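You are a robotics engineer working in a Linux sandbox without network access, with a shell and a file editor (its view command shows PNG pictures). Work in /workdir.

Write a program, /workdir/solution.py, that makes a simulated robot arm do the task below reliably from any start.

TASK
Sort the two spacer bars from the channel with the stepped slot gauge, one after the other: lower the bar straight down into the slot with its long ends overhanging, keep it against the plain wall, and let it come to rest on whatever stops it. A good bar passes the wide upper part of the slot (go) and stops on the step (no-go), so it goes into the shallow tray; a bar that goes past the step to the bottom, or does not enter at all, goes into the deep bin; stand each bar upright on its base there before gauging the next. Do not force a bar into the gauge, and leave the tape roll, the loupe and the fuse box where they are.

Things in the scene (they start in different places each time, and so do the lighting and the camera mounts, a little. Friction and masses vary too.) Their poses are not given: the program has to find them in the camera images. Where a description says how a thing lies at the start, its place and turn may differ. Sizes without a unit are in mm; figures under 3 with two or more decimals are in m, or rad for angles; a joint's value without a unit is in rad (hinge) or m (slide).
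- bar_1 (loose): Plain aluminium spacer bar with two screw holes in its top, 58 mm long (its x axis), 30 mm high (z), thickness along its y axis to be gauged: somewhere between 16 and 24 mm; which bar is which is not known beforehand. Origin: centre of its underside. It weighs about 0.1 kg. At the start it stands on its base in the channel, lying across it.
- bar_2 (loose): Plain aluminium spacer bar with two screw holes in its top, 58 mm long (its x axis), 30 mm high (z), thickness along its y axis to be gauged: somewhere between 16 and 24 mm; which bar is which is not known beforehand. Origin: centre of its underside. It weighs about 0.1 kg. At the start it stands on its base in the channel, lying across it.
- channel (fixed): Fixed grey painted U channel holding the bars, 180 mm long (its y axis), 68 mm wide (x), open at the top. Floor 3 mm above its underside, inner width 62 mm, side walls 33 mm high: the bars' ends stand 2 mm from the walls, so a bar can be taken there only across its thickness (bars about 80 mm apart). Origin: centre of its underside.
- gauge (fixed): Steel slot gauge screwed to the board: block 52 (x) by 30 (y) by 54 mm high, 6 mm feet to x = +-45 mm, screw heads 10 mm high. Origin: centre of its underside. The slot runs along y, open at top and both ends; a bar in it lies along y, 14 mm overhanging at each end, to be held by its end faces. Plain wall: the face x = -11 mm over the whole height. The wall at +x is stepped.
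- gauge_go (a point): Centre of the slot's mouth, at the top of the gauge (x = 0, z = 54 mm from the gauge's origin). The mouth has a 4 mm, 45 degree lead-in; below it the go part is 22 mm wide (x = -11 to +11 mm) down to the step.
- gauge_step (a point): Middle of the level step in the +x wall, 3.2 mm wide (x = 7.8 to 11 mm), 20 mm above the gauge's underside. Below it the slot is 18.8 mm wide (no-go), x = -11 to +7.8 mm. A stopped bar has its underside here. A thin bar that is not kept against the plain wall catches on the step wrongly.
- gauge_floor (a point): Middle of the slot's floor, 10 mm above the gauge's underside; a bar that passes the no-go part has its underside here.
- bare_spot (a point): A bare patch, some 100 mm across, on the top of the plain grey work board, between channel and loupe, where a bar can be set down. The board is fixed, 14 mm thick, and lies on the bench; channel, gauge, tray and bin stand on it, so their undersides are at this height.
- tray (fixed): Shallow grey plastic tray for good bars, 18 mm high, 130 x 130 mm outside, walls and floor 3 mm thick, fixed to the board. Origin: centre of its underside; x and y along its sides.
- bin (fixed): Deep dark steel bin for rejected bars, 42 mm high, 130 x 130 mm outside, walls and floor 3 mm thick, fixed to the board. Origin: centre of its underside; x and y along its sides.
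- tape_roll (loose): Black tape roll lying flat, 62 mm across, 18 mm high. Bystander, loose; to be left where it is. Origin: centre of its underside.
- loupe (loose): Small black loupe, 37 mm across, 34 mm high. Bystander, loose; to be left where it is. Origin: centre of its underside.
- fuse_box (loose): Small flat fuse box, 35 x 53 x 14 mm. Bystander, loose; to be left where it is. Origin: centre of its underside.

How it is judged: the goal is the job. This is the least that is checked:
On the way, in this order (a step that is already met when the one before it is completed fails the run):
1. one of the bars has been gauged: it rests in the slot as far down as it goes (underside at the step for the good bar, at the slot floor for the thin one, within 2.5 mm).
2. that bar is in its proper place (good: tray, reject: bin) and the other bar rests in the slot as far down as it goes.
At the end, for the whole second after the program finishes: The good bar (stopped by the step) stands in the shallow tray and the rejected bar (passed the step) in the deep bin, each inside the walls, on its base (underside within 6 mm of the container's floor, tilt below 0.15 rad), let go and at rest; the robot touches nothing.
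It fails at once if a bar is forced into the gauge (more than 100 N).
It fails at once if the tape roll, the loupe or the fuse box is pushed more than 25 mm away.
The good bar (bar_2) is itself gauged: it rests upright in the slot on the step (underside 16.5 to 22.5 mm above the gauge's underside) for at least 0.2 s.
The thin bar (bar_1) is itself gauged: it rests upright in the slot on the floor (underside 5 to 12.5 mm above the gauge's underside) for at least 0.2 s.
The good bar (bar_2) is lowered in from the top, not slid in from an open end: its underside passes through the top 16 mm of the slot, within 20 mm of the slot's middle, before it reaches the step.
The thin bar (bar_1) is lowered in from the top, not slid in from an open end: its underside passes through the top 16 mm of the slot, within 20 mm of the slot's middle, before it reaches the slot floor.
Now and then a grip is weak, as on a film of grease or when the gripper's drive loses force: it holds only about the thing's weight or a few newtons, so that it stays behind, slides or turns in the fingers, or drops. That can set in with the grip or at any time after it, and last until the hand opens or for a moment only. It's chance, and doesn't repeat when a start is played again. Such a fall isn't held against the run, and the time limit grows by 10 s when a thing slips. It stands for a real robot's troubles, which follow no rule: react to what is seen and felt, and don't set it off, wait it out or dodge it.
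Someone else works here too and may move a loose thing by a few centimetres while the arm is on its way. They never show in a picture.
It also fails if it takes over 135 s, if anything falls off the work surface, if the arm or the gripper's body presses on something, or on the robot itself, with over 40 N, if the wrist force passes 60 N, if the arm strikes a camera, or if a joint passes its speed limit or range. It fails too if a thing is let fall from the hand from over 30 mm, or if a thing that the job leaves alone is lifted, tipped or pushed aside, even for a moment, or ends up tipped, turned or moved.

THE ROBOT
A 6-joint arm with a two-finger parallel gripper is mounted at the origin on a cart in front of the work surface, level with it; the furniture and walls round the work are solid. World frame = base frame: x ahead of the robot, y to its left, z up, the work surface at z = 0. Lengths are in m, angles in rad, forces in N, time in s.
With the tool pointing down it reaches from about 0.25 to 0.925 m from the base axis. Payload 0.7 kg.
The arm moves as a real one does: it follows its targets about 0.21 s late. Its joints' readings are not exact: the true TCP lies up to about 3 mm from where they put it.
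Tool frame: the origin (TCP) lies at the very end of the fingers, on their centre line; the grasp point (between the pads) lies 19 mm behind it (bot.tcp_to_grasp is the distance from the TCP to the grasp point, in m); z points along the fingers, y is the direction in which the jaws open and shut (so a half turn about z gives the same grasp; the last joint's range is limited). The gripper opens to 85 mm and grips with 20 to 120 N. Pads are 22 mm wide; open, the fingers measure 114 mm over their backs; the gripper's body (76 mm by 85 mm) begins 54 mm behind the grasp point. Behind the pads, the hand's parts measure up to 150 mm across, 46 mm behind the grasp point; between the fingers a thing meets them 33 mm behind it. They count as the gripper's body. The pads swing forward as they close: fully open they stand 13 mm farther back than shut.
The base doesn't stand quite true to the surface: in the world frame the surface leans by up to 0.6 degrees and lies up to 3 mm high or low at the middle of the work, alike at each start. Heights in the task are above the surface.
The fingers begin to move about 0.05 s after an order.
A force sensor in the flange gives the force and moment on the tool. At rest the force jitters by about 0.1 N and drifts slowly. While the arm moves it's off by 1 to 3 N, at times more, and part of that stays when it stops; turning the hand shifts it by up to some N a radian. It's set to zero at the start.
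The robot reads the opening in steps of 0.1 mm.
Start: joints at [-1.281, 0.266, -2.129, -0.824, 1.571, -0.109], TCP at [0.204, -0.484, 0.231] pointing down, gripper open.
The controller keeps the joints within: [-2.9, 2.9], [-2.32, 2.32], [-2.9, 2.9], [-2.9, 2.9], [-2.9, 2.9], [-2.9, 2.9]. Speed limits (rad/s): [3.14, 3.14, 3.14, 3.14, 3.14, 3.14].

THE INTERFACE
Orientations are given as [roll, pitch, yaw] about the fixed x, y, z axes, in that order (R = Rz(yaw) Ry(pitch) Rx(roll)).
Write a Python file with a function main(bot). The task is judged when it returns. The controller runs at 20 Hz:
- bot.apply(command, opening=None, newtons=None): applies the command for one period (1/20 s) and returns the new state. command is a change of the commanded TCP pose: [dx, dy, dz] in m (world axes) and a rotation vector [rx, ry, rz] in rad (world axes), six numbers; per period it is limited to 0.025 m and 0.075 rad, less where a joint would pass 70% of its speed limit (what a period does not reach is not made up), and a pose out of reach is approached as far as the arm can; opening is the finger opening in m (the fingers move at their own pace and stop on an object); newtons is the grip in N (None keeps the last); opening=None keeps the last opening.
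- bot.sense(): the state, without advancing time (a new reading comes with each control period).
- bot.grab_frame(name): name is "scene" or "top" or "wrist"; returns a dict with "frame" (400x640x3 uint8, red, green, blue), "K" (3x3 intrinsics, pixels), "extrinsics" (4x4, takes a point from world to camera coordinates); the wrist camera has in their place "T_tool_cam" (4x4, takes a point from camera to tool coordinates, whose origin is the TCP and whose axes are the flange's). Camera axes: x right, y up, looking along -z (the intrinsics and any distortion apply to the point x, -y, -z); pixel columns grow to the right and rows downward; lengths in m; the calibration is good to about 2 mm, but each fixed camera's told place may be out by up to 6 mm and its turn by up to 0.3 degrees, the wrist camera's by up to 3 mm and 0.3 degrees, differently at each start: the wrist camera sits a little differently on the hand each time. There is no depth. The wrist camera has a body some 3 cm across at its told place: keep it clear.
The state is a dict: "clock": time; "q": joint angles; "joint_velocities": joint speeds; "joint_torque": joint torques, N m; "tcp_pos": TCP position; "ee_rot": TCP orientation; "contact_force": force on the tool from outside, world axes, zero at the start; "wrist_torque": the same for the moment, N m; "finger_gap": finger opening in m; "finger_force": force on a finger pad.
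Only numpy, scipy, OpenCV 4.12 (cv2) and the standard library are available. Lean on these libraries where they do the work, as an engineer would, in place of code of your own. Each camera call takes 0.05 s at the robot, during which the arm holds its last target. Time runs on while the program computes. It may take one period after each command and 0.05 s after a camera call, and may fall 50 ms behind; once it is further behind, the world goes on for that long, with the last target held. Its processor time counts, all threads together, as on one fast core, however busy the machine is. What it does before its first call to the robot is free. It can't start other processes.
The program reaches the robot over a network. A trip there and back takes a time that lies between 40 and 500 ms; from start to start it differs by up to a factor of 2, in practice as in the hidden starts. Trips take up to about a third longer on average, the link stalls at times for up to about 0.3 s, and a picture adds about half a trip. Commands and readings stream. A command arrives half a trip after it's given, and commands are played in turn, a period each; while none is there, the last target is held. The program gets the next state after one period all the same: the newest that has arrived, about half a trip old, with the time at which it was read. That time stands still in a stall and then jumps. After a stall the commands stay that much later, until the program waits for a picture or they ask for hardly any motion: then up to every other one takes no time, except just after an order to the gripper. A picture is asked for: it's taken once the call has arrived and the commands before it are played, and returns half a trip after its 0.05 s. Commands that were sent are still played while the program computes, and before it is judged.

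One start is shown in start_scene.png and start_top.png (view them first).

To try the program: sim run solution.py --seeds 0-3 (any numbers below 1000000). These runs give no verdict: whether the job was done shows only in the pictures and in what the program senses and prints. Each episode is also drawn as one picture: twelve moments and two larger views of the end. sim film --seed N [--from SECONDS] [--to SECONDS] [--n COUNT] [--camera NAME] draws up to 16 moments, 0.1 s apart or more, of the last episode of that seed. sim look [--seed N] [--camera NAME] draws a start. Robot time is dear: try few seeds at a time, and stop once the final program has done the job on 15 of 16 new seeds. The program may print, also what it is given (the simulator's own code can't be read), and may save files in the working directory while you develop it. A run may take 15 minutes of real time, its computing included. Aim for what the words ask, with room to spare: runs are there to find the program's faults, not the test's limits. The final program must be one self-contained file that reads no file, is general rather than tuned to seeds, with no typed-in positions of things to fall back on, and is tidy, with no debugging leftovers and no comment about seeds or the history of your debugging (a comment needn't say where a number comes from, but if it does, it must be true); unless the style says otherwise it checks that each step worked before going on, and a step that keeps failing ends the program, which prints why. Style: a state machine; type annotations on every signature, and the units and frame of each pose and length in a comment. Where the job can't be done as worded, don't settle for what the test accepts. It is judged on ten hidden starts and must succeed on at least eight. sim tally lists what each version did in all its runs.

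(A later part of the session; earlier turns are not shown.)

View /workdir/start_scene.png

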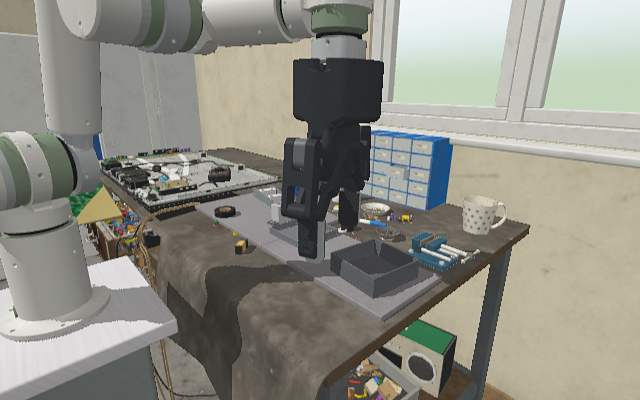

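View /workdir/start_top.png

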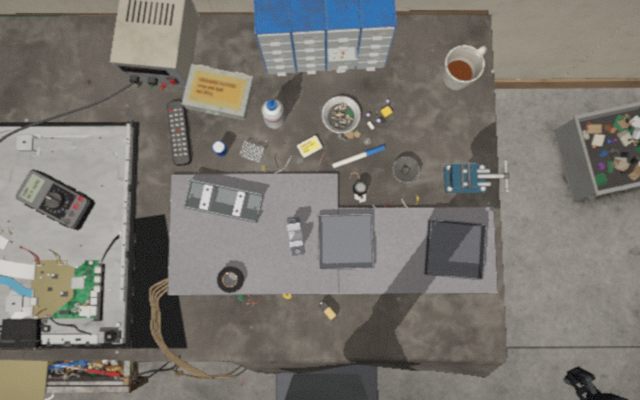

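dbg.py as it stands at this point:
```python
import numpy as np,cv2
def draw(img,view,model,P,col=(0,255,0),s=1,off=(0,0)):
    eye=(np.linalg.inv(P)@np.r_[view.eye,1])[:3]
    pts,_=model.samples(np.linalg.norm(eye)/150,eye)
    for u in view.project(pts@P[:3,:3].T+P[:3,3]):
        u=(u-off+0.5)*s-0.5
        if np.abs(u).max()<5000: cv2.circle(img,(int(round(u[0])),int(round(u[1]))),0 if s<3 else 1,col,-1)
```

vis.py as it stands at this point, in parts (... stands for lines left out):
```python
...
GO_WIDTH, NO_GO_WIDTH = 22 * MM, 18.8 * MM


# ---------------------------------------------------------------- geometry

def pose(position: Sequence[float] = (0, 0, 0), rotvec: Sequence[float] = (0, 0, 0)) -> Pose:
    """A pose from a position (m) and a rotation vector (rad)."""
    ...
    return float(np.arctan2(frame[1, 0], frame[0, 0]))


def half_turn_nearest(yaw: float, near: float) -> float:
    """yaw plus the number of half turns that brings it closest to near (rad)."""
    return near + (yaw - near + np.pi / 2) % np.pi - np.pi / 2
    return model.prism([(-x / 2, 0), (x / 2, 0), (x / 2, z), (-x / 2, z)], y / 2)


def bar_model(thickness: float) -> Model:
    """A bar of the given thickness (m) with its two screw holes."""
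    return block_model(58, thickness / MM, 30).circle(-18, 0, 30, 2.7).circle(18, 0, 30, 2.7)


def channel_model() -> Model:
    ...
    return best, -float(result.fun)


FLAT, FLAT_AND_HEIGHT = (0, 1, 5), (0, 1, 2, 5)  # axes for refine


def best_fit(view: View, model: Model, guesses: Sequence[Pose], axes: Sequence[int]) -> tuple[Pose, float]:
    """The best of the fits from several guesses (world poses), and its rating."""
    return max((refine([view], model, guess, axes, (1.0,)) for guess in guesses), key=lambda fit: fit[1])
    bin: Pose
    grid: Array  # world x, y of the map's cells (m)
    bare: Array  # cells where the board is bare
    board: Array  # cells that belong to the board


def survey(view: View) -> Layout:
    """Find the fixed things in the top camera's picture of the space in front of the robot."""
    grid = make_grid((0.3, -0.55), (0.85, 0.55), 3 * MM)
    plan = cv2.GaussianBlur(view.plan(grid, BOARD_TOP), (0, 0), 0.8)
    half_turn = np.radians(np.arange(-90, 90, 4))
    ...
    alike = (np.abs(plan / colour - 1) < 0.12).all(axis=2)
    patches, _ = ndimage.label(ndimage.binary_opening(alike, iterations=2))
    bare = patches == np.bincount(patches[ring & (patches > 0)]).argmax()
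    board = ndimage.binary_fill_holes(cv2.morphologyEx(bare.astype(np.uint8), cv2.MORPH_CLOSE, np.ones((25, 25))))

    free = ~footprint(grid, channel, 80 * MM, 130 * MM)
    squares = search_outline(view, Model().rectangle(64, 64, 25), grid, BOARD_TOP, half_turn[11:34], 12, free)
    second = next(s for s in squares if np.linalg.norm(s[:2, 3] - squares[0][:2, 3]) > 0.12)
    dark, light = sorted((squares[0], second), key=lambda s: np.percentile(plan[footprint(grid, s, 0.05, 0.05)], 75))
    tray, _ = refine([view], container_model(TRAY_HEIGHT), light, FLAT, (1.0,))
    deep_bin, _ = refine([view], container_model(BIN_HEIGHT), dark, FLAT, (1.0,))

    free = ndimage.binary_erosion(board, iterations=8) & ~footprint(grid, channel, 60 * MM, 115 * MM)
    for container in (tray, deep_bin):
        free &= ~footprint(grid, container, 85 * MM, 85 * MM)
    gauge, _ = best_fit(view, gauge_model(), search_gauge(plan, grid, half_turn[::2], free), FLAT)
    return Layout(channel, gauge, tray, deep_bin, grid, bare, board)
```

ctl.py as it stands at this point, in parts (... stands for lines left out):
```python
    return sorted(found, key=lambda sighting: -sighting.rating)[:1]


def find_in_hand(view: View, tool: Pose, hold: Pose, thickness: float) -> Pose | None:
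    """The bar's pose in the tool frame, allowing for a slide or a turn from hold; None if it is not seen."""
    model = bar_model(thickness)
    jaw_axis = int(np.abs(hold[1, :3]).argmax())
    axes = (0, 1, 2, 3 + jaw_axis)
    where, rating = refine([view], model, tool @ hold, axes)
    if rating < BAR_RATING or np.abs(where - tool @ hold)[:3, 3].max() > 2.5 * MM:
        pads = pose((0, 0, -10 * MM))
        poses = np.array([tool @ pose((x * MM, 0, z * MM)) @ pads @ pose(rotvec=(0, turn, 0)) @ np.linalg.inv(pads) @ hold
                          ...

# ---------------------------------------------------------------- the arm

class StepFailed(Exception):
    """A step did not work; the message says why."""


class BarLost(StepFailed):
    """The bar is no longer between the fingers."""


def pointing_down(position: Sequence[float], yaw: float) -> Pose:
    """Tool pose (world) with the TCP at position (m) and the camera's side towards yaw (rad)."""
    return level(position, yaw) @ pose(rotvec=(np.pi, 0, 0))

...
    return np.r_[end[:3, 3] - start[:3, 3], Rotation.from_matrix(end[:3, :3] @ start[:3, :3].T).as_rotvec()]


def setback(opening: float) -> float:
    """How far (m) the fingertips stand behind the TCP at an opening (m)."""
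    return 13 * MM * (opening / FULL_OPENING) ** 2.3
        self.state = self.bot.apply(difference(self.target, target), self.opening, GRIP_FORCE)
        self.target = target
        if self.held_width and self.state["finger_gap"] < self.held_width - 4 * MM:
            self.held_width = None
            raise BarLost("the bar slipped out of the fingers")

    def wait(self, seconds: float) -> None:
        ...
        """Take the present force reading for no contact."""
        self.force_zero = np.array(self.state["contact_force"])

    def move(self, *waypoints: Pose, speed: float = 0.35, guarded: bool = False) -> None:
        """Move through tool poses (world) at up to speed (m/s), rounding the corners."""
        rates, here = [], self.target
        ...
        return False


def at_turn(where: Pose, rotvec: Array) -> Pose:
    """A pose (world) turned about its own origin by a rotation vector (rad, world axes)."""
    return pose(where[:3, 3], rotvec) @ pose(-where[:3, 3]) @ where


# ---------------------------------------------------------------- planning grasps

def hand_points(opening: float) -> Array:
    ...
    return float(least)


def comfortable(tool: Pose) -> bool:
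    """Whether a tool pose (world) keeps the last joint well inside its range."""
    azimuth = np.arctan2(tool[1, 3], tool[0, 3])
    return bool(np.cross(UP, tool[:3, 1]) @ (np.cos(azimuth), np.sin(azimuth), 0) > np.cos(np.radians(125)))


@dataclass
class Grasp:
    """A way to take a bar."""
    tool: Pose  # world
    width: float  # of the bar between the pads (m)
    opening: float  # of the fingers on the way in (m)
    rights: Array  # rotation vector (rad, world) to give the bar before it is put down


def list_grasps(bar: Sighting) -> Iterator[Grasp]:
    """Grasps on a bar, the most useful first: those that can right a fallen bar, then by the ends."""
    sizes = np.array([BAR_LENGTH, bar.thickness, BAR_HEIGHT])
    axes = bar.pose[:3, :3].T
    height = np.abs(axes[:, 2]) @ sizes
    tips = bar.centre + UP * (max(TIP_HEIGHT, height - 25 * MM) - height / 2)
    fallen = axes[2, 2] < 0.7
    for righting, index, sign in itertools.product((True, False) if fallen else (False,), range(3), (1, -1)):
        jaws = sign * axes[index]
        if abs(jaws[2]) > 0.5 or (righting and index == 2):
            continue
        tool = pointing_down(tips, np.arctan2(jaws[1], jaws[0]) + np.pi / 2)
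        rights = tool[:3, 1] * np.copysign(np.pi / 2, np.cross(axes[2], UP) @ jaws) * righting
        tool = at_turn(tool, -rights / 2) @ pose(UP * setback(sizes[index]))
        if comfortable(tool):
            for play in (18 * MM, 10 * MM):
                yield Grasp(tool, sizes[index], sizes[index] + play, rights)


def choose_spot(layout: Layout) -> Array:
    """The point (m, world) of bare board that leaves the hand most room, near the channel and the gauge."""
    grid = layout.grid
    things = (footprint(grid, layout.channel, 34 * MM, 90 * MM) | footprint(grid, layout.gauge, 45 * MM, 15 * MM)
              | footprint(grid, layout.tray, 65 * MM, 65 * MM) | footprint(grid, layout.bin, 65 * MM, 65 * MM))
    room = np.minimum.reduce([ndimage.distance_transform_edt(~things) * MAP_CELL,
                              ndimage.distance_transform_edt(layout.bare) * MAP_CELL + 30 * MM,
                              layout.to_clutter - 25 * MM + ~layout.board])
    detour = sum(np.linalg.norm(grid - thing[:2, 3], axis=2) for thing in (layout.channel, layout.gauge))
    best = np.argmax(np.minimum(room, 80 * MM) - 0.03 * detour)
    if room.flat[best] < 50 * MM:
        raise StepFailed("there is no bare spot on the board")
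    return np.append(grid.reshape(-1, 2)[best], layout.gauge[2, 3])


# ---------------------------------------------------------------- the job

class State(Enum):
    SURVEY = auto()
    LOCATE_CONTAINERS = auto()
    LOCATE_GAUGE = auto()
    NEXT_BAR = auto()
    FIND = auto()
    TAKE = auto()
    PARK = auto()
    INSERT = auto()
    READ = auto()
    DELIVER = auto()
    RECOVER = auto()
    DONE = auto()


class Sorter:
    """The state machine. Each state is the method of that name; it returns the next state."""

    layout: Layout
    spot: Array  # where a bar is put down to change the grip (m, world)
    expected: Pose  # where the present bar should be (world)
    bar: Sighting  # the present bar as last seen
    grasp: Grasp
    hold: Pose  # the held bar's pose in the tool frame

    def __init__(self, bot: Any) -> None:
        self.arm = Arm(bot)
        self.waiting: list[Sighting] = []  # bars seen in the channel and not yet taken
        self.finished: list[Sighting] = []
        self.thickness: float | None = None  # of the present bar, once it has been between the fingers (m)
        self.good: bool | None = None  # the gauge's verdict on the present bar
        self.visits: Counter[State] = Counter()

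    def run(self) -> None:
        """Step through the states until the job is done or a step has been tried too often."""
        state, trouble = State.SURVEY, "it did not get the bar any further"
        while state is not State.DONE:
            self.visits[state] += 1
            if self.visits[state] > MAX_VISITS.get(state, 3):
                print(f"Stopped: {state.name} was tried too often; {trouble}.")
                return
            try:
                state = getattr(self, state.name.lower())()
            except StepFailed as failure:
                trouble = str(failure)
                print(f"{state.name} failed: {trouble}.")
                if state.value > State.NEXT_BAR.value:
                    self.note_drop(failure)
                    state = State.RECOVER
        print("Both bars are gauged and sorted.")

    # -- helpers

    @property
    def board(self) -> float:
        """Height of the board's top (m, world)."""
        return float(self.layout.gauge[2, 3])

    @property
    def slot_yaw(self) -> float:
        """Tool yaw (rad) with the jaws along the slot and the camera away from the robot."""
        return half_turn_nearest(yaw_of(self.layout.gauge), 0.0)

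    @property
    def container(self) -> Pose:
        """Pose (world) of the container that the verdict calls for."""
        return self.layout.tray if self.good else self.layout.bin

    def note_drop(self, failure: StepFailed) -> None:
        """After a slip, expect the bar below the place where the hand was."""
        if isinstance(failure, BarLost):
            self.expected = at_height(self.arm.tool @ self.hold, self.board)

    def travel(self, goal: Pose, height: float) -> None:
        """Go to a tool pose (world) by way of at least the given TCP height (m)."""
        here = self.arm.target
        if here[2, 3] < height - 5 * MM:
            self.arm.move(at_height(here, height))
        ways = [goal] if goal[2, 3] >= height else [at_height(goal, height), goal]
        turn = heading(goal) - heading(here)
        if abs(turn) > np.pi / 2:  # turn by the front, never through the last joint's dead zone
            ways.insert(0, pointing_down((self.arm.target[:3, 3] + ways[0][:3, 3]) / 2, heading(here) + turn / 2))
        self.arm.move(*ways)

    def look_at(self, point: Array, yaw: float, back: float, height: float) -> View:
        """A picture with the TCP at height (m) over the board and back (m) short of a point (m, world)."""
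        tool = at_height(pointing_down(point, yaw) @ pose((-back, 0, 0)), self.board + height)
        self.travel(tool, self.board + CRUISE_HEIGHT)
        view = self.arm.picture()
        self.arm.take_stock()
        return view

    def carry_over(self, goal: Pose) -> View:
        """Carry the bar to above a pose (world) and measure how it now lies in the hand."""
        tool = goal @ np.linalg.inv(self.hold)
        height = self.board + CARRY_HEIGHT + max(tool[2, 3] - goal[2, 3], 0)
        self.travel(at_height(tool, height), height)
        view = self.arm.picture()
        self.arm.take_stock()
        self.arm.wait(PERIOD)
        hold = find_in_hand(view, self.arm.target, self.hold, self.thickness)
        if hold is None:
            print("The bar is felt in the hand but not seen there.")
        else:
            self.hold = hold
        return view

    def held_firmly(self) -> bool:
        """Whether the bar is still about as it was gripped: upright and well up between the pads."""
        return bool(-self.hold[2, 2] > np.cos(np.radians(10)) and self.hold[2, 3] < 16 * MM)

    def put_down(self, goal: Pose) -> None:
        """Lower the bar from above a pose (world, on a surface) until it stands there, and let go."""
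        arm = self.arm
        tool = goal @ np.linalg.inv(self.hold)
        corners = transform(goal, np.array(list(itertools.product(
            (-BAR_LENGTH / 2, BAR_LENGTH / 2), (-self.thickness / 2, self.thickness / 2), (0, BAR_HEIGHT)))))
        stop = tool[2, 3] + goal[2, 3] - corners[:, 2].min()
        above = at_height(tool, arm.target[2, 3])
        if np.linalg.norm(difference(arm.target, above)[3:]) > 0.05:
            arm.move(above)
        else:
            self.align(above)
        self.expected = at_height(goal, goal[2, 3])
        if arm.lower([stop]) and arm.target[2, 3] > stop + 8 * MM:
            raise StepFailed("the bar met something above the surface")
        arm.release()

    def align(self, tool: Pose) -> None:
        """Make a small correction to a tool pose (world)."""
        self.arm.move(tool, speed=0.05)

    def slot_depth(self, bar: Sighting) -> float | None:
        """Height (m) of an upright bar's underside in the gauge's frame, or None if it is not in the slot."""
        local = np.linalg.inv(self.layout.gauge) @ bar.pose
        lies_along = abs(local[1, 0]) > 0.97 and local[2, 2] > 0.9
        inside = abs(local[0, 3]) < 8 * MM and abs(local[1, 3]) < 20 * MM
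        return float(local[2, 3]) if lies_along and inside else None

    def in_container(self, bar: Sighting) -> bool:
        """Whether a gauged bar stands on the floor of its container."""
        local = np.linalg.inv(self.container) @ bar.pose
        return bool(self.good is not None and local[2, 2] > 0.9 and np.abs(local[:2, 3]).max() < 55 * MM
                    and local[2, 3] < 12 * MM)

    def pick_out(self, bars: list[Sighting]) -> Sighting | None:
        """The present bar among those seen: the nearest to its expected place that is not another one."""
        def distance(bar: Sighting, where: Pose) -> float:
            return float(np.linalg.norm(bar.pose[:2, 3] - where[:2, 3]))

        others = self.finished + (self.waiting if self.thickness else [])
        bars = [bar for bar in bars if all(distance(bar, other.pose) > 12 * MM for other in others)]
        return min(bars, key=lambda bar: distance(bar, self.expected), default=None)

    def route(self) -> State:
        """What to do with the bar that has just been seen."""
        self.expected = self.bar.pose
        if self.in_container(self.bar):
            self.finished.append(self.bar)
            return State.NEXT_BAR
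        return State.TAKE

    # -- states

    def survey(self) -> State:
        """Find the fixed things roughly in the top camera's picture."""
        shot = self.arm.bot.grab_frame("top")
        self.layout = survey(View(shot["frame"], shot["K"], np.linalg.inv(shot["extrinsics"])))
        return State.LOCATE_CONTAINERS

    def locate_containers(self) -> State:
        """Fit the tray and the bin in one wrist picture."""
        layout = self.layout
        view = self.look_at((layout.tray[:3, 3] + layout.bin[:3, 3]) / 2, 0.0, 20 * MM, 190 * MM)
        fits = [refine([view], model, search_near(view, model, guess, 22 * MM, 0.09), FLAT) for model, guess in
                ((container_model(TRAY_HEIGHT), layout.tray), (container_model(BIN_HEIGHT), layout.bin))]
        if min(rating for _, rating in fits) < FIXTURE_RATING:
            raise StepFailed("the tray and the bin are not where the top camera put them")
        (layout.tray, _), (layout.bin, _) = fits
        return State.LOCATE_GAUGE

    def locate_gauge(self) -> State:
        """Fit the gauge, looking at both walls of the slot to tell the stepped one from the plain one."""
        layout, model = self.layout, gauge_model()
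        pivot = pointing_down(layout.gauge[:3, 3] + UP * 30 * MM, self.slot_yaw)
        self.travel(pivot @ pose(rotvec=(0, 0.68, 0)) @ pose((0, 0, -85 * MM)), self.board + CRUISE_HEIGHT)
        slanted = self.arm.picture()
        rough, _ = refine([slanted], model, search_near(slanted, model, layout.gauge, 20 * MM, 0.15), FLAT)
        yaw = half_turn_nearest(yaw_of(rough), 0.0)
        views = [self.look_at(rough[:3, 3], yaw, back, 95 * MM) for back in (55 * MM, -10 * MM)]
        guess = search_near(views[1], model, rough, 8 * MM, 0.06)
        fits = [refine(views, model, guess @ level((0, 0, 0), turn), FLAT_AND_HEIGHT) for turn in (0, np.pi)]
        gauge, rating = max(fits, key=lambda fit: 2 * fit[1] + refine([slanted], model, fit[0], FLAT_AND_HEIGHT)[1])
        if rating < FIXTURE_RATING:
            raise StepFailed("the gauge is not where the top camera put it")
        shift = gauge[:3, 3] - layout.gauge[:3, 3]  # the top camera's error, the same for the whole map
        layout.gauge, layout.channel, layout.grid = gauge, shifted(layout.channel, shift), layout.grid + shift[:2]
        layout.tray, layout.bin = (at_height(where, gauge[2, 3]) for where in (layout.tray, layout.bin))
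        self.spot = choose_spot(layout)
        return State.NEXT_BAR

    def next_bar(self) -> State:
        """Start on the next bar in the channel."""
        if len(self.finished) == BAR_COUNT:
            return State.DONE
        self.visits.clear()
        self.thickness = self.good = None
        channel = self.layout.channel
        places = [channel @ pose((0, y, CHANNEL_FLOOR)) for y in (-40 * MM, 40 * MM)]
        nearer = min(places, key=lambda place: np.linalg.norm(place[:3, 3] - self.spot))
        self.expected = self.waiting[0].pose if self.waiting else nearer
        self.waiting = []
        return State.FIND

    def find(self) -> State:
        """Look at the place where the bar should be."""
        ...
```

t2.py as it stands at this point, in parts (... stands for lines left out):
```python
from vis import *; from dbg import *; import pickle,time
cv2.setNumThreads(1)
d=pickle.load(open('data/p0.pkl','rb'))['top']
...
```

```bash
cd /workdir; python3 - <<'E'
v=open('vis.py').read(); c=open('ctl.py').read()
head='''"""Gauge two spacer bars in a stepped slot and sort them into a tray (good) and a bin (reject).

Each bar is lifted from the channel across its thickness, stood on the bare board, taken again by its
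end faces, lowered into the slot along the plain wall, let go, read, and stood in its container.
Things are found by fitting their edges to the camera pictures.

Units: m, rad, N and s unless a comment says mm. A Pose is a 4x4 matrix; its comment names the parent
frame. The world frame is the robot's base frame; the tool frame has z along the fingers, y along the
jaws and the wrist camera on its +x side. Each thing's own frame is the one given in the task.
"""
from __future__ import annotations

import itertools
from collections import Counter
from dataclasses import dataclass, field
from enum import Enum, auto
from typing import Any, Callable, Iterator, Sequence

import cv2
import numpy as np
from scipy import ndimage, signal
from scipy.optimize import minimize
from scipy.spatial.transform import Rotation

Array = np.ndarray
Pose = np.ndarray  # 4x4, takes a point (m) from a thing's frame to its parent frame

MM = 1e-3
UP = np.array([0.0, 0.0, 1.0])

# The things (m); heights are above the underside of the thing named.
BAR_COUNT = 2
BOARD_TOP = 14 * MM
BAR_LENGTH, BAR_HEIGHT, HOLE_PITCH = 58 * MM, 30 * MM, 36 * MM
CHANNEL_FLOOR = CONTAINER_FLOOR = 3 * MM
TRAY_HEIGHT, BIN_HEIGHT = 18 * MM, 42 * MM
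GAUGE_TOP, GAUGE_MOUTH, GAUGE_STEP, GAUGE_FLOOR = 54 * MM, 50 * MM, 20 * MM, 10 * MM
GO_WIDTH, NO_GO_WIDTH = 22 * MM, 18.8 * MM
CLUTTER_HEIGHT = 40 * MM  # assumed for the loose things on and round the board

# Motion.
PERIOD = 0.05  # s
TRAVEL_SPEED, CLIMB_SPEED, SLOT_SPEED, CREEP_SPEED = 0.35, 0.12, 0.03, 0.0035  # m/s
TURN_SPEED = 1.2  # rad/s
CRUISE_HEIGHT = 72 * MM  # of the empty hand's TCP above the board
CARRY_HEIGHT = 72 * MM  # of a carried bar's underside above the board
CREEP_ZONE = 2 * MM  # the arm creeps this far either side of an expected contact
OVERTRAVEL = 4 * MM  # and gives up this far below it

# Grip and touch.
FULL_OPENING, RELEASE_PLAY = 85 * MM, 10 * MM
TIP_HEIGHT = 13 * MM  # of the fingertips above what a bar stands on
GRIP_FORCE, TOUCH_FORCE, WALL_FORCE, BUMP_FORCE = 30.0, 3.5, 3.5, 15.0  # N
PRESS_GAIN = 0.15 * MM  # m/s of sideways correction for each N of wall force error

# Vision: the least mean edge strength at which a fit is believed.
FIXTURE_RATING, BAR_RATING, HELD_RATING, HOLE_RATING, FALLEN_RATING = 0.45, 0.55, 0.5, 1.0, 0.7
MAP_CELL = 3 * MM
FLAT, FLAT_AND_HEIGHT, SHIFT = (0, 1, 5), (0, 1, 2, 5), (0, 1, 2)  # choices of axes for refine

'''
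v=v[v.index("\n# ---------------------------------------------------------------- geometry"):]
v=v.replace("FLAT, FLAT_AND_HEIGHT = (0, 1, 5), (0, 1, 2, 5)  # axes for refine\n\n\n","")
v=v.replace('''def half_turn_nearest''','''def heading(tool: Pose) -> float:
    """Direction (rad, world) of the camera's side of a tool whose jaws are level."""
    return float(np.arctan2(tool[0, 1], -tool[1, 1]))


def pointing_down(position: Sequence[float], yaw: float) -> Pose:
    """Tool pose (world) with the TCP at position (m) and the given heading (rad)."""
    return level(position, yaw) @ pose(rotvec=(np.pi, 0, 0))


def shifted(where: Pose, shift: Array) -> Pose:
    """A pose (world) moved by shift (m, world)."""
    return pose(shift) @ where


def turned(where: Pose, rotvec: Array) -> Pose:
    """A pose (world) turned about its own origin by a rotation vector (rad, world axes)."""
    return pose(where[:3, 3], rotvec) @ pose(-where[:3, 3]) @ where


def at_height(where: Pose, z: float) -> Pose:
    """A pose (world) moved to height z (m)."""
    return shifted(where, UP * (z - where[2, 3]))


def difference(start: Pose, end: Pose) -> Array:
    """Shift (m) and rotation vector (rad), both in world axes, from one pose to another."""
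    return np.r_[end[:3, 3] - start[:3, 3], Rotation.from_matrix(end[:3, :3] @ start[:3, :3].T).as_rotvec()]


def apart(a: Pose, b: Pose) -> float:
    """Level distance (m) between two poses (world)."""
    return float(np.linalg.norm(a[:2, 3] - b[:2, 3]))


def half_turn_nearest''')
v=v.replace('''def bar_model(''','''def holes_model() -> Model:
    """The two screw holes in a bar's top."""
    return Model().circle(-18, 0, 30, 2.7).circle(18, 0, 30, 2.7)


def bar_model(''').replace('''    return block_model(58, thickness / MM, 30).circle(-18, 0, 30, 2.7).circle(18, 0, 30, 2.7)
''','''    block = block_model(58, thickness / MM, 30)
    return Model(block.edges + holes_model().edges, block.boxes)
''')
v=v.replace('''    board: Array  # cells that belong to the board
''','''    to_clutter: Array  # distance (m) from each cell to a dark loose thing or to the bench round the board
''').replace("(0.85, 0.55), 3 * MM)","(0.85, 0.55), MAP_CELL)")
v=v[:v.index("    board = ndimage.binary_fill_holes")]+'''
    free = ~footprint(grid, channel, 80 * MM, 130 * MM)
    squares = search_outline(view, Model().rectangle(64, 64, 25), grid, BOARD_TOP, half_turn[11:34], 30, free)
    squares = [squares[0]] + [square for square in squares if apart(square, squares[0]) > 0.12][:1]
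    if len(squares) < 2:
        raise StepFailed("the top camera does not show both the tray and the bin")
    dark, light = sorted(squares, key=lambda s: np.percentile(plan[footprint(grid, s, 0.05, 0.05)], 75))
    tray, _ = refine([view], container_model(TRAY_HEIGHT), light, FLAT, (1.0,))
    deep_bin, _ = refine([view], container_model(BIN_HEIGHT), dark, FLAT, (1.0,))

    fixed = footprint(grid, channel, 55 * MM, 110 * MM)
    for container in (tray, deep_bin):
        fixed |= footprint(grid, container, 85 * MM, 85 * MM)
    hull = cv2.convexHull(cv2.findNonZero((bare | fixed).astype(np.uint8)))
    free = ndimage.binary_erosion(cv2.fillConvexPoly(np.zeros(bare.shape, np.uint8), hull, 1), iterations=8) & ~fixed
    gauge, _ = best_fit(view, gauge_model(), search_gauge(plan, grid, half_turn[::2], free), FLAT)

    fixed |= footprint(grid, gauge, 55 * MM, 25 * MM)
    board = ndimage.binary_fill_holes(ndimage.binary_closing(bare | fixed, iterations=4))
    black = ndimage.binary_opening((plan < 0.5 * colour).all(axis=2)) & board & ~fixed
    clutter = black | ~ndimage.binary_dilation(board, iterations=10)
    return Layout(channel, gauge, tray, deep_bin, grid, bare, ndimage.distance_transform_edt(~clutter) * MAP_CELL)
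'''
v=v.replace('''
# ---------------------------------------------------------------- geometry''','''
class StepFailed(Exception):
    """A step did not work; the message says why."""


class BarLost(StepFailed):
    """The bar is no longer between the fingers."""


# ---------------------------------------------------------------- geometry''')
def cut(s,a,b): return s[:s.index(a)]+s[s.index(b):]
c=cut(c,"class StepFailed","def setback")
c=cut(c,"def at_turn","# ---------------------------------------------------------------- planning grasps")
c=c.replace("at_turn(","turned(").replace("HOLES","holes_model()").replace("speed: float = 0.35","speed: float = TRAVEL_SPEED")
c=c.replace('''            self.held_width = None
            raise BarLost''','''            self.opening, self.held_width = self.held_width + RELEASE_PLAY, None
            raise BarLost''')
c=c[:c.index("def comfortable")]
c=c.replace('''    where, rating = refine([view], model, tool @ hold, axes)
    if rating < BAR_RATING or''','''    where, rating = refine([view], model, tool @ hold, SHIFT)
    tilted, tilted_rating = refine([view], model, where, axes)
    if tilted_rating > rating + 0.06:
        where, rating = tilted, tilted_rating
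    if rating < BAR_RATING or''').replace("np.abs(where - tool @ hold)[:3, 3].max() > 2.5 * MM","np.abs(where - tool @ hold)[:3, 3].max() > 4 * MM")
c+='''def comfortable(tool: Pose) -> bool:
    """Whether a tool pose (world) keeps the last joint well inside its range."""
    return abs(heading(tool) - np.arctan2(tool[1, 3], tool[0, 3])) < np.radians(130)


def bar_sizes(thickness: float) -> Array:
    """A bar's extent (m) along its own axes."""
    return np.array([BAR_LENGTH, thickness, BAR_HEIGHT])


@dataclass
class Grasp:
    """A way to take a bar."""
    tool: Pose  # world
    axis: int  # the bar's axis that lies along the jaws
    opening: float  # of the fingers on the way in (m)


def list_grasps(bar: Sighting) -> Iterator[Grasp]:
    """Grasps on a bar, the most useful first: slanted ones that can right a fallen bar, then by the ends."""
    sizes, axes = bar_sizes(bar.thickness), bar.pose[:3, :3].T
    height = np.abs(axes[:, 2]) @ sizes
    tips = bar.centre + UP * (max(TIP_HEIGHT, height - 25 * MM) - height / 2)
    slanted = [(np.pi / 4, 0), (np.pi / 4, 1)] if axes[2, 2] < 0.7 else []
    for slant, axis in slanted + [(0.0, 0), (0.0, 1), (0.0, 2)]:
        if abs(axes[axis, 2]) > 0.5:
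            continue
        yaw = half_turn_nearest(np.arctan2(axes[axis, 1], axes[axis, 0]) + np.pi / 2, 0.0)
        for play, turn in itertools.product((18 * MM, RELEASE_PLAY), (yaw, yaw - np.copysign(np.pi, yaw))):
            tool = pointing_down(tips, turn)
            righting = tool[:3, 1] * np.copysign(1, np.cross(axes[2], UP) @ tool[:3, 1])
            tool = turned(tool, -slant * righting) @ pose(UP * setback(sizes[axis]))
            if comfortable(tool):
                yield Grasp(tool, axis, sizes[axis] + play)


def list_rests(spot: Array, yaw: float, hold: Pose, thickness: float) -> Iterator[Pose]:
    """Poses (world) in which a bar held at hold (tool frame) can be left on a spot (m, world).

    Upright comes first, and then its length as nearly along yaw (rad) as may be.
    """
    quarter = np.pi / 2
    for turn in ((0, 0, 0), (quarter, 0, 0), (-quarter, 0, 0), (0, quarter, 0), (0, -quarter, 0), (np.pi, 0, 0)):
        height = np.abs(pose(rotvec=turn)[2, :3]) @ bar_sizes(thickness)
        for extra in np.radians([0, 30, -30, 60, -60, 90]):
            rests = [level(spot + UP * height / 2, yaw + extra + half) @ pose(rotvec=turn) @ pose(-UP * BAR_HEIGHT / 2)
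                     for half in (0, np.pi)]
            for rest in sorted(rests, key=lambda rest: abs(heading(rest @ np.linalg.inv(hold)))):
                tool = rest @ np.linalg.inv(hold)
                if -tool[2, 2] > np.cos(np.radians(55)) and comfortable(tool):
                    yield rest


def choose_spot(layout: Layout) -> Array:
    """The point (m, world) of bare board that leaves the hand most room, near the channel and the gauge."""
    grid = layout.grid
    things = (footprint(grid, layout.channel, 34 * MM, 90 * MM) | footprint(grid, layout.gauge, 45 * MM, 15 * MM)
              | footprint(grid, layout.tray, 65 * MM, 65 * MM) | footprint(grid, layout.bin, 65 * MM, 65 * MM))
    room = np.minimum.reduce([ndimage.distance_transform_edt(~things) * MAP_CELL,
                              ndimage.distance_transform_edt(layout.bare) * MAP_CELL + 25 * MM,
                              layout.to_clutter - 10 * MM])
    detour = sum(np.linalg.norm(grid - thing[:2, 3], axis=2) for thing in (layout.channel, layout.gauge))
    best = np.argmax(np.minimum(room, 80 * MM) - 0.03 * detour)
    if room.flat[best] < 50 * MM:
        raise StepFailed("there is no bare spot on the board")
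    return np.append(grid.reshape(-1, 2)[best], layout.gauge[2, 3])


# ---------------------------------------------------------------- the job

class State(Enum):
    SURVEY = auto()
    LOCATE_GAUGE = auto()
    NEXT_BAR = auto()
    FIND = auto()
    SEARCH = auto()
    TAKE = auto()
    PARK = auto()
    INSERT = auto()
    READ = auto()
    DELIVER = auto()
    RECOVER = auto()
    DONE = auto()


# How often a state may be entered for one bar.
MAX_VISITS = {state: 4 for state in State} | {State.FIND: 14, State.SEARCH: 6, State.TAKE: 9, State.RECOVER: 6}


class Sorter:
    """The state machine. Each state is the method of that name; it returns the next state."""

    layout: Layout
    spot: Array  # where a bar is put down to change the grip (m, world)
    expected: Pose  # where the present bar should be (world)
    bar: Sighting  # the present bar as last seen
    hold: Pose  # the held bar's pose in the tool frame

    def __init__(self, bot: Any) -> None:
        self.arm = Arm(bot)
        self.waiting: list[Sighting] = []  # other bars seen in the channel
        self.finished: list[Sighting] = []
        self.thickness: float | None = None  # of the present bar (m), once it has been between the fingers
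        self.good: bool | None = None  # the gauge's verdict on the present bar
        self.visits: Counter[State] = Counter()

    def run(self) -> None:
        """Step through the states until the job is done or a step has been tried too often."""
        state, trouble = State.SURVEY, "the bar got no further"
        while state is not State.DONE:
            self.visits[state] += 1
            if self.visits[state] > MAX_VISITS[state]:
                print(f"Stopped: {state.name} was tried too often; last trouble: {trouble}.")
                return
            try:
                state = getattr(self, state.name.lower())()
            except StepFailed as failure:
                trouble = str(failure)
                print(f"{state.name} failed: {trouble}.")
                if isinstance(failure, BarLost):
                    self.expected = at_height(self.arm.tool @ self.hold, self.board)
                if state not in (State.SURVEY, State.LOCATE_GAUGE):
                    state = State.RECOVER
        print("Both bars are gauged and sorted.")

    # -- what is where

    @property
    def board(self) -> float:
        """Height of the board's top (m, world)."""
        return float(self.layout.gauge[2, 3])

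    @property
    def container(self) -> Pose:
        """Pose (world) of the container that the verdict calls for."""
        return self.layout.tray if self.good else self.layout.bin

    def in_channel(self, bar: Pose) -> bool:
        """Whether a bar's pose (world) is over the channel."""
        return bool(footprint(bar[:2, 3], self.layout.channel, 31 * MM, 100 * MM))

    def in_slot(self, bar: Pose) -> bool:
        """Whether a bar's pose (world) is upright in the slot or on its mouth."""
        local = np.linalg.inv(self.layout.gauge) @ bar
        return bool(abs(local[1, 0]) > 0.97 and local[2, 2] > 0.9 and local[2, 3] > 5 * MM
                    and footprint(bar[:2, 3], self.layout.gauge, 7 * MM, 20 * MM))

    def in_container(self, bar: Pose) -> bool:
        """Whether a bar's pose (world) is upright on the floor of the container it was judged for."""
        return bool(self.good is not None and bar[2, 2] > 0.9 and bar[2, 3] < self.board + 10 * MM
                    and footprint(bar[:2, 3], self.container, 55 * MM, 55 * MM))

    def has_room(self, tool: Pose, opening: float) -> bool:
        """Whether the hand at a pose (world) and an opening (m) stays clear of all but the present bar."""
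        points = transform(tool, hand_points(opening))
        return clearance(self.layout, points, self.waiting + self.finished) > 3 * MM

    def spot_bar(self, view: View, near: Array, reach: float) -> Sighting | None:
        """The present bar in a picture, within reach (m) of a point (m, world); None if it is not seen."""
        known = self.finished + (self.waiting if self.thickness else [])

        def unknown(bars: list[Sighting]) -> list[Sighting]:
            return [bar for bar in bars if all(apart(bar.pose, other.pose) > 12 * MM for other in known)]

        bars = unknown(find_upright_bars(view, near, reach, self.thickness))
        bars.sort(key=lambda bar: apart(bar.pose, self.expected))
        if not bars and self.thickness:
            bars = unknown(find_fallen_bars(view, np.append(near[:2], self.board), reach, self.thickness))
        if bars and not self.thickness:
            self.waiting = [bar for bar in bars[1:] if apart(bar.pose, bars[0].pose) > 12 * MM][:1]
        return bars[0] if bars else None

    # -- motions shared by the states

    def rise(self, height: float) -> None:
        """Go straight up until the TCP is at height (m, world), if it is not near there already."""
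        if self.arm.target[2, 3] < height - 12 * MM:
            self.arm.move(at_height(self.arm.target, height))

    def travel(self, goal: Pose) -> None:
        """Go to a tool pose (world), turning by the front so as to stay in the last joint's range."""
        here = self.arm.target
        turn = heading(goal) - heading(here)
        midway = pointing_down((here[:3, 3] + goal[:3, 3]) / 2, heading(here) + turn / 2)
        self.arm.move(*([midway, goal] if abs(turn) > 0.75 * np.pi else [goal]))

    def look_at(self, point: Array, yaw: float, back: float, height: float) -> View:
        """A picture with the TCP at height (m) over the board and back (m) short of a point (m, world)."""
        self.rise(self.board + CRUISE_HEIGHT)
        self.arm.opening = FULL_OPENING
        self.travel(at_height(pointing_down(point, yaw) @ pose((-back, 0, 0)), self.board + height))
        view = self.arm.picture()
        self.arm.take_stock()
        return view

    def tool_for(self, bar: Pose) -> Pose:
        """The tool pose (world) that puts the held bar at a pose (world)."""
        return bar @ np.linalg.inv(self.hold)

    def facing_front(self, bars: Sequence[Pose]) -> Pose:
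        """Of several poses (world) for the held bar, the one that needs the least heading of the tool."""
        return min(bars, key=lambda bar: abs(heading(self.tool_for(bar))))

    def carry_over(self, goal: Pose, surface: float) -> View:
        """Carry the bar to above a pose (world) on a surface (height, m) and see how it lies in the hand."""
        above = shifted(self.tool_for(goal), UP * (self.board + CARRY_HEIGHT - surface))
        self.rise(above[2, 3])
        self.travel(above)
        view = self.arm.picture()
        self.arm.take_stock()
        self.arm.wait(PERIOD)
        hold = find_in_hand(view, self.arm.target, self.hold, self.thickness)
        if hold is None:
            print("The bar is felt in the hand but not seen there.")
        else:
            self.hold = hold
        return view

    def put_down(self, goal: Pose) -> None:
        """Lower the bar to a pose (world) on a surface until the surface is felt, and let go."""
        tool = self.tool_for(goal)
        self.travel(at_height(tool, self.arm.target[2, 3]))
        self.expected = goal
        if self.arm.lower([tool[2, 3]]) and self.arm.target[2, 3] > tool[2, 3] + 10 * MM:
            raise StepFailed("the bar met something above the surface")
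        self.arm.release()

    def choose_rest(self) -> Pose:
        """The best pose (world) on the spot for the held bar, lined up for the gauge if there is room."""
        for rest in list_rests(self.spot, yaw_of(self.layout.gauge) + np.pi / 2, self.hold, self.thickness):
            if self.has_room(self.tool_for(rest), self.arm.state["finger_gap"] + RELEASE_PLAY):
                return rest
        raise StepFailed("the hand has no room to put the bar down")

    # -- states

    def survey(self) -> State:
        """Find the fixed things roughly in the top camera's picture."""
        shot = self.arm.bot.grab_frame("top")
        self.layout = survey(View(shot["frame"], shot["K"], np.linalg.inv(shot["extrinsics"])))
        return State.LOCATE_GAUGE

    def locate_gauge(self) -> State:
        """Fit the gauge, looking at both walls of the slot to tell the stepped one from the plain one."""
        layout, model = self.layout, gauge_model()
        yaw = half_turn_nearest(yaw_of(layout.gauge), 0.0)
        near_side = transform(level(layout.gauge[:3, 3], yaw), np.array([-40 * MM, 0, 0]))
        side_view = self.look_at(near_side, yaw - np.pi / 2, 35 * MM, 90 * MM)
        rough, _ = refine([side_view], model, search_near(side_view, model, layout.gauge, 20 * MM, 0.15), FLAT)
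        yaw = half_turn_nearest(yaw_of(rough), 0.0)
        views = [self.look_at(rough[:3, 3], yaw, back, 90 * MM) for back in (55 * MM, -5 * MM)]
        guess = search_near(views[1], model, rough, 8 * MM, 0.06)
        fits = []
        for half in (level((0, 0, 0), 0), level((0, 0, 0), np.pi)):
            where, rating = refine(views, model, guess @ half, FLAT_AND_HEIGHT)
            side_rating = refine([side_view], model, rough @ half, FLAT_AND_HEIGHT)[1]
            fits.append(((2 * rating + side_rating) / 3, where))
        rating, gauge = max(fits, key=lambda fit: fit[0])
        if rating < FIXTURE_RATING:
            raise StepFailed("the gauge is not where the top camera put it")
        layout.correct(gauge)
        self.spot = choose_spot(layout)
        return State.NEXT_BAR

    def next_bar(self) -> State:
        """Start on the next bar in the channel."""
        if len(self.finished) == BAR_COUNT:
            return State.DONE
        self.visits.clear()
        self.thickness = self.good = None
        places = [self.layout.channel @ pose((0, y * MM, CHANNEL_FLOOR)) for y in (-40, 40)]
        nearer = min(places, key=lambda place: apart(place, pose(self.spot)))
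        self.expected, self.waiting = self.waiting[0].pose if self.waiting else nearer, []
        return State.FIND

    def find(self) -> State:
        """Look closely at the place where the bar should be, and decide what it needs."""
        across = self.in_channel(self.expected)
        yaw = half_turn_nearest(yaw_of(self.expected) + (0 if across else np.pi / 2), 0.0)
        middle = transform(self.expected, UP * BAR_HEIGHT / 2)
        height = max(CRUISE_HEIGHT, middle[2] - self.board + 45 * MM)
        view = self.look_at(middle, yaw, 25 * MM if self.expected[2, 2] > 0.7 else 0.0, height)
        bar = self.spot_bar(view, self.expected[:3, 3], (65 if self.thickness else 120) * MM)
        if bar is None:
            return State.SEARCH
        off_centre = np.linalg.norm((bar.centre - middle)[:2]) > 25 * MM
        self.bar, self.expected = bar, bar.pose
        if self.in_container(bar.pose):
            self.finished.append(bar)
            return State.NEXT_BAR
        if off_centre:
            return State.FIND
        return State.READ if self.good is None and self.thickness and self.in_slot(bar.pose) else State.TAKE

    def search(self) -> State:
        """Look for the bar from higher up: round its expected place first, then round the places it visits."""
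        layout = self.layout
        places = [self.expected, self.expected, layout.gauge, pose(self.spot), layout.channel, self.container]
        tries = self.visits[State.SEARCH] - 1
        place = np.append(places[tries][:2, 3], self.board)
        view = self.look_at(place, -1.0 * (tries % 2), 40 * MM, 150 * MM)
        bar = self.spot_bar(view, place, 120 * MM)
        if bar is None:
            return State.SEARCH
        self.expected = bar.pose
        return State.FIND

    def take(self) -> State:
        """Grip the bar by the most useful grasp that there is room for."""
        arm, bar = self.arm, self.bar
        grasp = next((grasp for grasp in list_grasps(bar) if self.has_room(grasp.tool, grasp.opening)), None)
        if grasp is None:
            raise StepFailed("there is no room to grip the bar")
        if np.linalg.norm(difference(arm.target, grasp.tool)[:3]) > 7 * MM:  # else the fingers are still round it
            self.rise(self.board + CRUISE_HEIGHT)
            arm.opening = grasp.opening
            self.travel(at_height(grasp.tool, arm.target[2, 3]))
            arm.move(grasp.tool, guarded=True)
            arm.wait(0.1)
            self.hold = np.linalg.inv(grasp.tool) @ bar.pose
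        gap = arm.grip(bar_sizes(bar.thickness)[grasp.axis])
        self.thickness = gap if grasp.axis == 1 else bar.thickness
        if grasp.axis != 0 or bar.pose[2, 2] < 0.7:
            return State.PARK
        return State.INSERT if self.good is None else State.DELIVER

    def park(self) -> State:
        """Stand the bar on the bare spot, so that it can be taken afresh by its ends."""
        self.carry_over(self.choose_rest(), self.board)
        self.put_down(self.choose_rest())
        return State.FIND

    def insert(self) -> State:
        """Lower the bar into the slot, along the plain wall, onto whatever stops it, and let go."""
        arm, gauge = self.arm, self.layout.gauge
        to_wall = -gauge[:3, 0]
        x = -max(0.0, (GO_WIDTH - self.thickness) / 2 - 1.2 * MM)
        start = self.facing_front([gauge @ level((x, 0, 0), turn) for turn in (np.pi / 2, -np.pi / 2)])
        self.carry_over(start, self.board)
        if -self.hold[2, 2] < np.cos(np.radians(8)) or self.hold[2, 3] > 15 * MM:
            raise StepFailed("the bar has moved in the fingers")
        tool = self.tool_for(start)
        base = tool[2, 3]  # TCP height that would put the bar's underside level with the gauge's
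        arm.move(at_height(tool, base + GAUGE_TOP + 5 * MM))
        if self.enter_slot(base, to_wall):
            if not arm.touch(to_wall, 4 * MM):
                print("The plain wall was not felt.")
            arm.lower([base + GAUGE_STEP, base + GAUGE_FLOOR], press=to_wall, speed=SLOT_SPEED)
        self.expected = arm.tool @ self.hold
        arm.release()
        return State.READ

    def enter_slot(self, base: float, across: Array) -> bool:
        """Ease the bar past the lead-in; False if it is too thick. base (m) as in insert; across: world."""
        arm = self.arm
        for _ in range(5):
            if not arm.lower([base + GAUGE_MOUTH], end=base + GAUGE_MOUTH - 10 * MM, speed=SLOT_SPEED):
                return True
            if self.thickness > GO_WIDTH:
                return False
            give = across * np.copysign(0.6 * MM, arm.force @ across)
            arm.move(shifted(arm.target, give + UP * MM))
            arm.wait(0.5)
        raise StepFailed("the bar catches in the slot's mouth")

    def read(self) -> State:
        """See how deep the bar has come to rest; believe it only if its thickness could put it there."""
        bar = self.spot_bar(self.arm.picture(), self.expected[:3, 3], 25 * MM)
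        if bar is None or not self.in_slot(bar.pose):
            raise StepFailed("the bar is not seen in the slot")
        self.bar, self.expected = bar, bar.pose
        if self.arm.target[2, 3] < bar.pose[2, 3] + BAR_HEIGHT:
            self.hold = np.linalg.inv(self.arm.tool) @ bar.pose
        depth = bar.pose[2, 3] - self.board
        for height, thinnest, thickest, name in (
                (GAUGE_FLOOR, 0, NO_GO_WIDTH, "passed the step"), (GAUGE_STEP, NO_GO_WIDTH, GO_WIDTH, "is on the step"),
                (GAUGE_MOUTH, GO_WIDTH, np.inf, "does not enter")):
            if abs(depth - height) < 3.5 * MM and thinnest - 0.5 * MM < bar.thickness < thickest + 0.5 * MM:
                self.good = height == GAUGE_STEP
                print(f"The bar ({bar.thickness / MM:.1f} mm) {name}: {'good' if self.good else 'reject'}.")
                return State.TAKE
        print(f"The bar ({bar.thickness / MM:.1f} mm) is caught {depth / MM:.1f} mm above the board; gauging again.")
        return State.TAKE

    def place_in_container(self) -> Pose:
        """The pose (world) for the held bar in its container, beside any bar that is there already."""
        goal = self.facing_front([self.container @ level(UP * CONTAINER_FLOOR, turn * np.pi / 2) for turn in range(4)])
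        places = [goal @ pose((0, y * MM, 0)) for y in (0, 36, -36)]
        return next((place for place in places if all(apart(place, bar.pose) > 30 * MM for bar in self.finished)), goal)

    def deliver(self) -> State:
        """Stand the bar in its container, having checked by its height that it is the right one."""
        layout = self.layout
        view = self.carry_over(self.place_in_container(), self.board + CONTAINER_FLOOR)
        fits = [refine([view], model, search_near(view, model, self.container, 18 * MM, 0.09), FLAT)
                for model in (container_model(TRAY_HEIGHT), container_model(BIN_HEIGHT))]
        (where, rating), (_, other_rating) = fits if self.good else fits[::-1]
        if other_rating > rating + 0.1:
            layout.tray, layout.bin = layout.bin, layout.tray
            return State.DELIVER
        if rating < FIXTURE_RATING:
            raise StepFailed("the container is not where the top camera put it")
        self.container[:] = where
        goal = self.place_in_container()
        if not self.has_room(self.tool_for(goal), BAR_LENGTH + RELEASE_PLAY):
            raise StepFailed("the bar has turned too far in the fingers")
        self.put_down(goal)
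        return State.FIND

    def recover(self) -> State:
        """After a failure, park a bar that is still held, or else find the bar again."""
        return State.PARK if self.arm.held_width else State.FIND


def main(bot: Any) -> None:
    """Do the job."""
    cv2.setNumThreads(1)
    Sorter(bot).run()
'''
v=v.replace('''round the board

''','''round the board

    def correct(self, gauge: Pose) -> None:
        """Take a better pose (world) of the gauge, and shift the rest by the top camera's error that it shows."""
        shift = gauge[:3, 3] - self.gauge[:3, 3]
        self.channel, self.tray, self.bin = (shifted(where, shift) for where in (self.channel, self.tray, self.bin))
        self.gauge, self.grid = gauge, self.grid + shift[:2]

''',1)
open('solution.py','w').write(head+v+c)
E
cat > devtail.py <<'E'

# ---- development wrapper
import pickle, time, os
_main=main
def main(bot):
    np.set_printoptions(precision=1,suppress=True,linewidth=200)
    G=globals(); rec={'log':[],'views':[],'fits':[],'marks':[]}; cur={'s':''}
    class B:
        tcp_to_grasp=bot.tcp_to_grasp
        def sense(s): return bot.sense()
        def apply(s,c,o=None,n=None):
            o,n=INJECT(S,cur,o,n)
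            st=bot.apply(c,o,n); rec['log'].append((cur['s'],S.arm.target[:3,3]+c[:3],dict(st),S.arm.force_zero.copy(),o)); return st
        def grab_frame(s,n):
            f=bot.grab_frame(n); rec['views'].append((cur['s'],n,f,dict(bot.sense()))); return f
    def now(): return bot.sense()['clock']
    def wrap(name):
        f=getattr(Sorter,name)
        def g(self):
            cur['s']=name; cur['t0']=now(); rec['marks'].append((name,now(),len(rec['log']))); line.append(f'{name}@{now():.1f}')
            return f(self)
        setattr(Sorter,name,g)
    line=[]
    for st in State:
        if st is not State.DONE: wrap(st.name.lower())
    _refine=refine
    def refine2(views,model,guess,axes,blurs=(1.8,1.0)):
        r=_refine(views,model,guess,axes,blurs); rec['fits'].append((len(rec['views'])-1,cur['s'],model.edges,model.boxes,r))
        if cur['s']=='locate_gauge' or (cur['s']=='deliver' and len(model.boxes)>1): line.append(f'[{r[1]:.2f} {r[0][:3,3]*1e3} {np.degrees(yaw_of(r[0])):.1f}]')
        return r
    G['refine']=refine2
    _fih=find_in_hand
    def fih(view,tool,hold,t):
        r=_fih(view,tool,hold,t)
        if r is not None:
            d=difference(hold,r); line.append(f'(hand {view.rate(bar_model(t),tool@r):.2f} d{d[:3]*1e3} {np.degrees(d[4]):.1f})'); rec['fits'].append((len(rec['views'])-1,'show',bar_model(t).edges,bar_model(t).boxes,(tool@r,0)))
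        return r
    G['find_in_hand']=fih
    _sb=Sorter.spot_bar
    def sb(self,view,near,reach):
        r=_sb(self,view,near,reach)
        if r is None: line.append('(none)')
        else:
            line.append(f'(bar {r.rating:.2f} t{r.thickness*1e3:.1f} d{(r.pose-self.expected)[:3,3]*1e3} z{(r.pose[2,3]-self.board)*1e3:.1f} up{r.pose[2,2]:.0f})'); m=bar_model(r.thickness); rec['fits'].append((len(rec['views'])-1,'show',m.edges,m.boxes,(r.pose,0)))
        return r
    Sorter.spot_bar=sb
    _lo=Arm.lower
    def lo(self,stops,**k):
        r=_lo(self,stops,**k); line.append(f'(low {r} {(self.state["tcp_pos"][2]-np.array(stops))*1e3})'); return r
    Arm.lower=lo
    _to=Arm.touch
    def to(self,d,l):
        p=self.tool[:3,3]; r=_to(self,d,l); line.append(f'(wall {r} {(self.tool[:3,3]-p)@d*1e3:.1f})'); return r
    Arm.touch=to
    _gr=Arm.grip
    def gr(self,w):
        r=_gr(self,w); line.append(f'(gap {r*1e3:.1f} F{self.state["finger_force"]:.0f})'); return r
    Arm.grip=gr
    cv2.setNumThreads(1)
    S=Sorter(B())
    try: S.run()
    finally:
        print(' '.join(line).replace(' find@','\nfind@').replace(' insert@','\ninsert@').replace(' deliver@','\ndeliver@'),'end',now())
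        n=f'data/r{len([f for f in os.listdir("data") if f.startswith("r")]):03d}_{int(rec["views"][0][2]["frame"].sum())%1000}.pkl'; print(n)
        pickle.dump(rec,open(n,'wb'))
def INJECT(S,cur,o,n): return o,n
E
cat > show.py <<'E'
import sys,pickle; from solution import *; from dbg import draw
rec=pickle.load(open(sys.argv[1],'rb')); O=[]
def V(i):
    s,n,f,st=rec['views'][i]
    return View(f['frame'],f['K'],np.linalg.inv(f['extrinsics']) if n=='top' else pose(st['tcp_pos'],Rotation.from_euler('xyz',st['ee_rot']).as_rotvec())@f['T_tool_cam'])
sel=[int(a) for a in sys.argv[2:]] or range(len(rec['views']))
for i in sel:
    s,n,f,st=rec['views'][i]; v=V(i); o=cv2.convertScaleAbs(f['frame'][...,::-1],alpha=1.3)
    F=[x for x in rec['fits'] if x[0]==i]
    for x in F:
        if x[1] in('show','locate_gauge') or len(x[3])>1: draw(o,v,Model(x[2],x[3]),x[4][0],(0,0,255))
    cv2.putText(o,f'{i} {s} {st["clock"]:.1f}',(90,20),0,.6,(0,255,255),2); O.append(o[:,80:560])
while len(O)%4:O.append(O[0]*0)
cv2.imwrite('m.png',np.vstack([np.hstack(O[i:i+4]) for i in range(0,len(O),4)]))
E
sed -i 's/from vis import/from solution import/' t2.py; OMP_NUM_THREADS=1 python3 t2.py | awk '{printf "%s ",$4}'
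cat solution.py devtail.py > dev.py; sim run dev.py --seeds 1
```

```text
0.65, 0.68, 0.68, 0.73, 0.77, 0.65, 0.8, 0.81, 0.57, 0.5, 0.66, 0.91, 0.79, 0.76, 0.85, 0.77, 0.68, 0.76, 0.76, 0.65, 0.47, 0.86, 0.73, 0.67, seed 1: ran (78.74 s, 2.87 s of it while the program computed)
  peaks (forces smoothed over 0.04 s; joint_speed as a share of its limit): {'wrist_N': 14.25, 'joint_speed': 0.4}
  printed:
    The bar (19.5 mm) is on the step: good.
    The bar (16.4 mm) passed the step: reject.
    Both bars are gauged and sorted.
    survey@0.0 locate_gauge@1.3 [1.16 [506.2  51.9  14. ] -13.3] [0.94 [500.9  51.3  15.2] -12.7] [1.17 [505.5  51.7  16.1] -13.2] [0.89 [500.9  51.4  14.6] 167.3] [1.17 [505.6  51.7  15.8] 166.9] next_bar@8.3
    find@8.3 (bar 1.36 t20.0 d[-3.3  1.1  1.4] z4.4 up1) take@9.9 (gap 19.5 F33) park@11.8 (hand 0.96 d[-1.5 -2.6  2.5] -0.0) (low True [0.4])
    find@17.8 (bar 1.65 t19.5 d[1.3 6.1 0.7] z0.7 up1) take@21.1 (gap 57.2 F35)
    insert@23.1 (hand 1.40 d[ 1.  -2.6  2. ] 0.0) (low False [-9.4]) (wall True 1.4) (low True [ 0.5 10.5]) read@32.2 (bar 1.15 t19.5 d[ 0.8 -0.2  0.7] z21.2 up1) take@33.1 (gap 57.2 F32)
    deliver@33.6 (hand 1.30 d[ 0.4 -0.   2.2] 2.7) [0.92 [ 507.6 -287.7   15.2] 3.2] [0.54 [ 507.5 -285.5   15.2] 3.3] (low True [2.8])
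    find@39.3 (bar 1.67 t19.5 d[ 0.8 -1.8  4. ] z7.0 up1) next_bar@41.4
    find@41.4 (bar 1.41 t17.0 d[-0.7  0.5 -2.8] z1.0 up1) take@44.2 (gap 16.4 F34) park@46.0 (hand 0.94 d[-0.6 -2.5 -1. ] -0.0) (low True [0.8])
    find@52.0 (bar 1.64 t16.4 d[0.7 6.4 0.4] z0.4 up1) take@55.3 (gap 57.2 F34)
    insert@57.2 (hand 1.32 d[ 1.6 -2.6  2. ] -0.0) (low False [-9.4]) (wall True 1.6) (low True [-9.8  0.2]) read@68.5 (bar 1.30 t16.4 d[ 1.  -0.2  1.6] z11.8 up1) take@69.3 (gap 57.2 F32)
    deliver@69.8 (hand 1.63 d[-1.2 -0.2  2.9] 0.0) [0.89 [ 483.1 -105.9   15.2] 6.0] [0.95 [481.7 -98.8  15.2] 6.2] (low True [1.2])
    find@75.2 (bar 1.73 t16.4 d[ 0.7 -1.6  3. ] z6.0 up1) next_bar@77.2 end 77.2333
    data/r000_898.pkl
seed 1 drawn, picture: /workdir/pics/film_3_1.png
1 run
```

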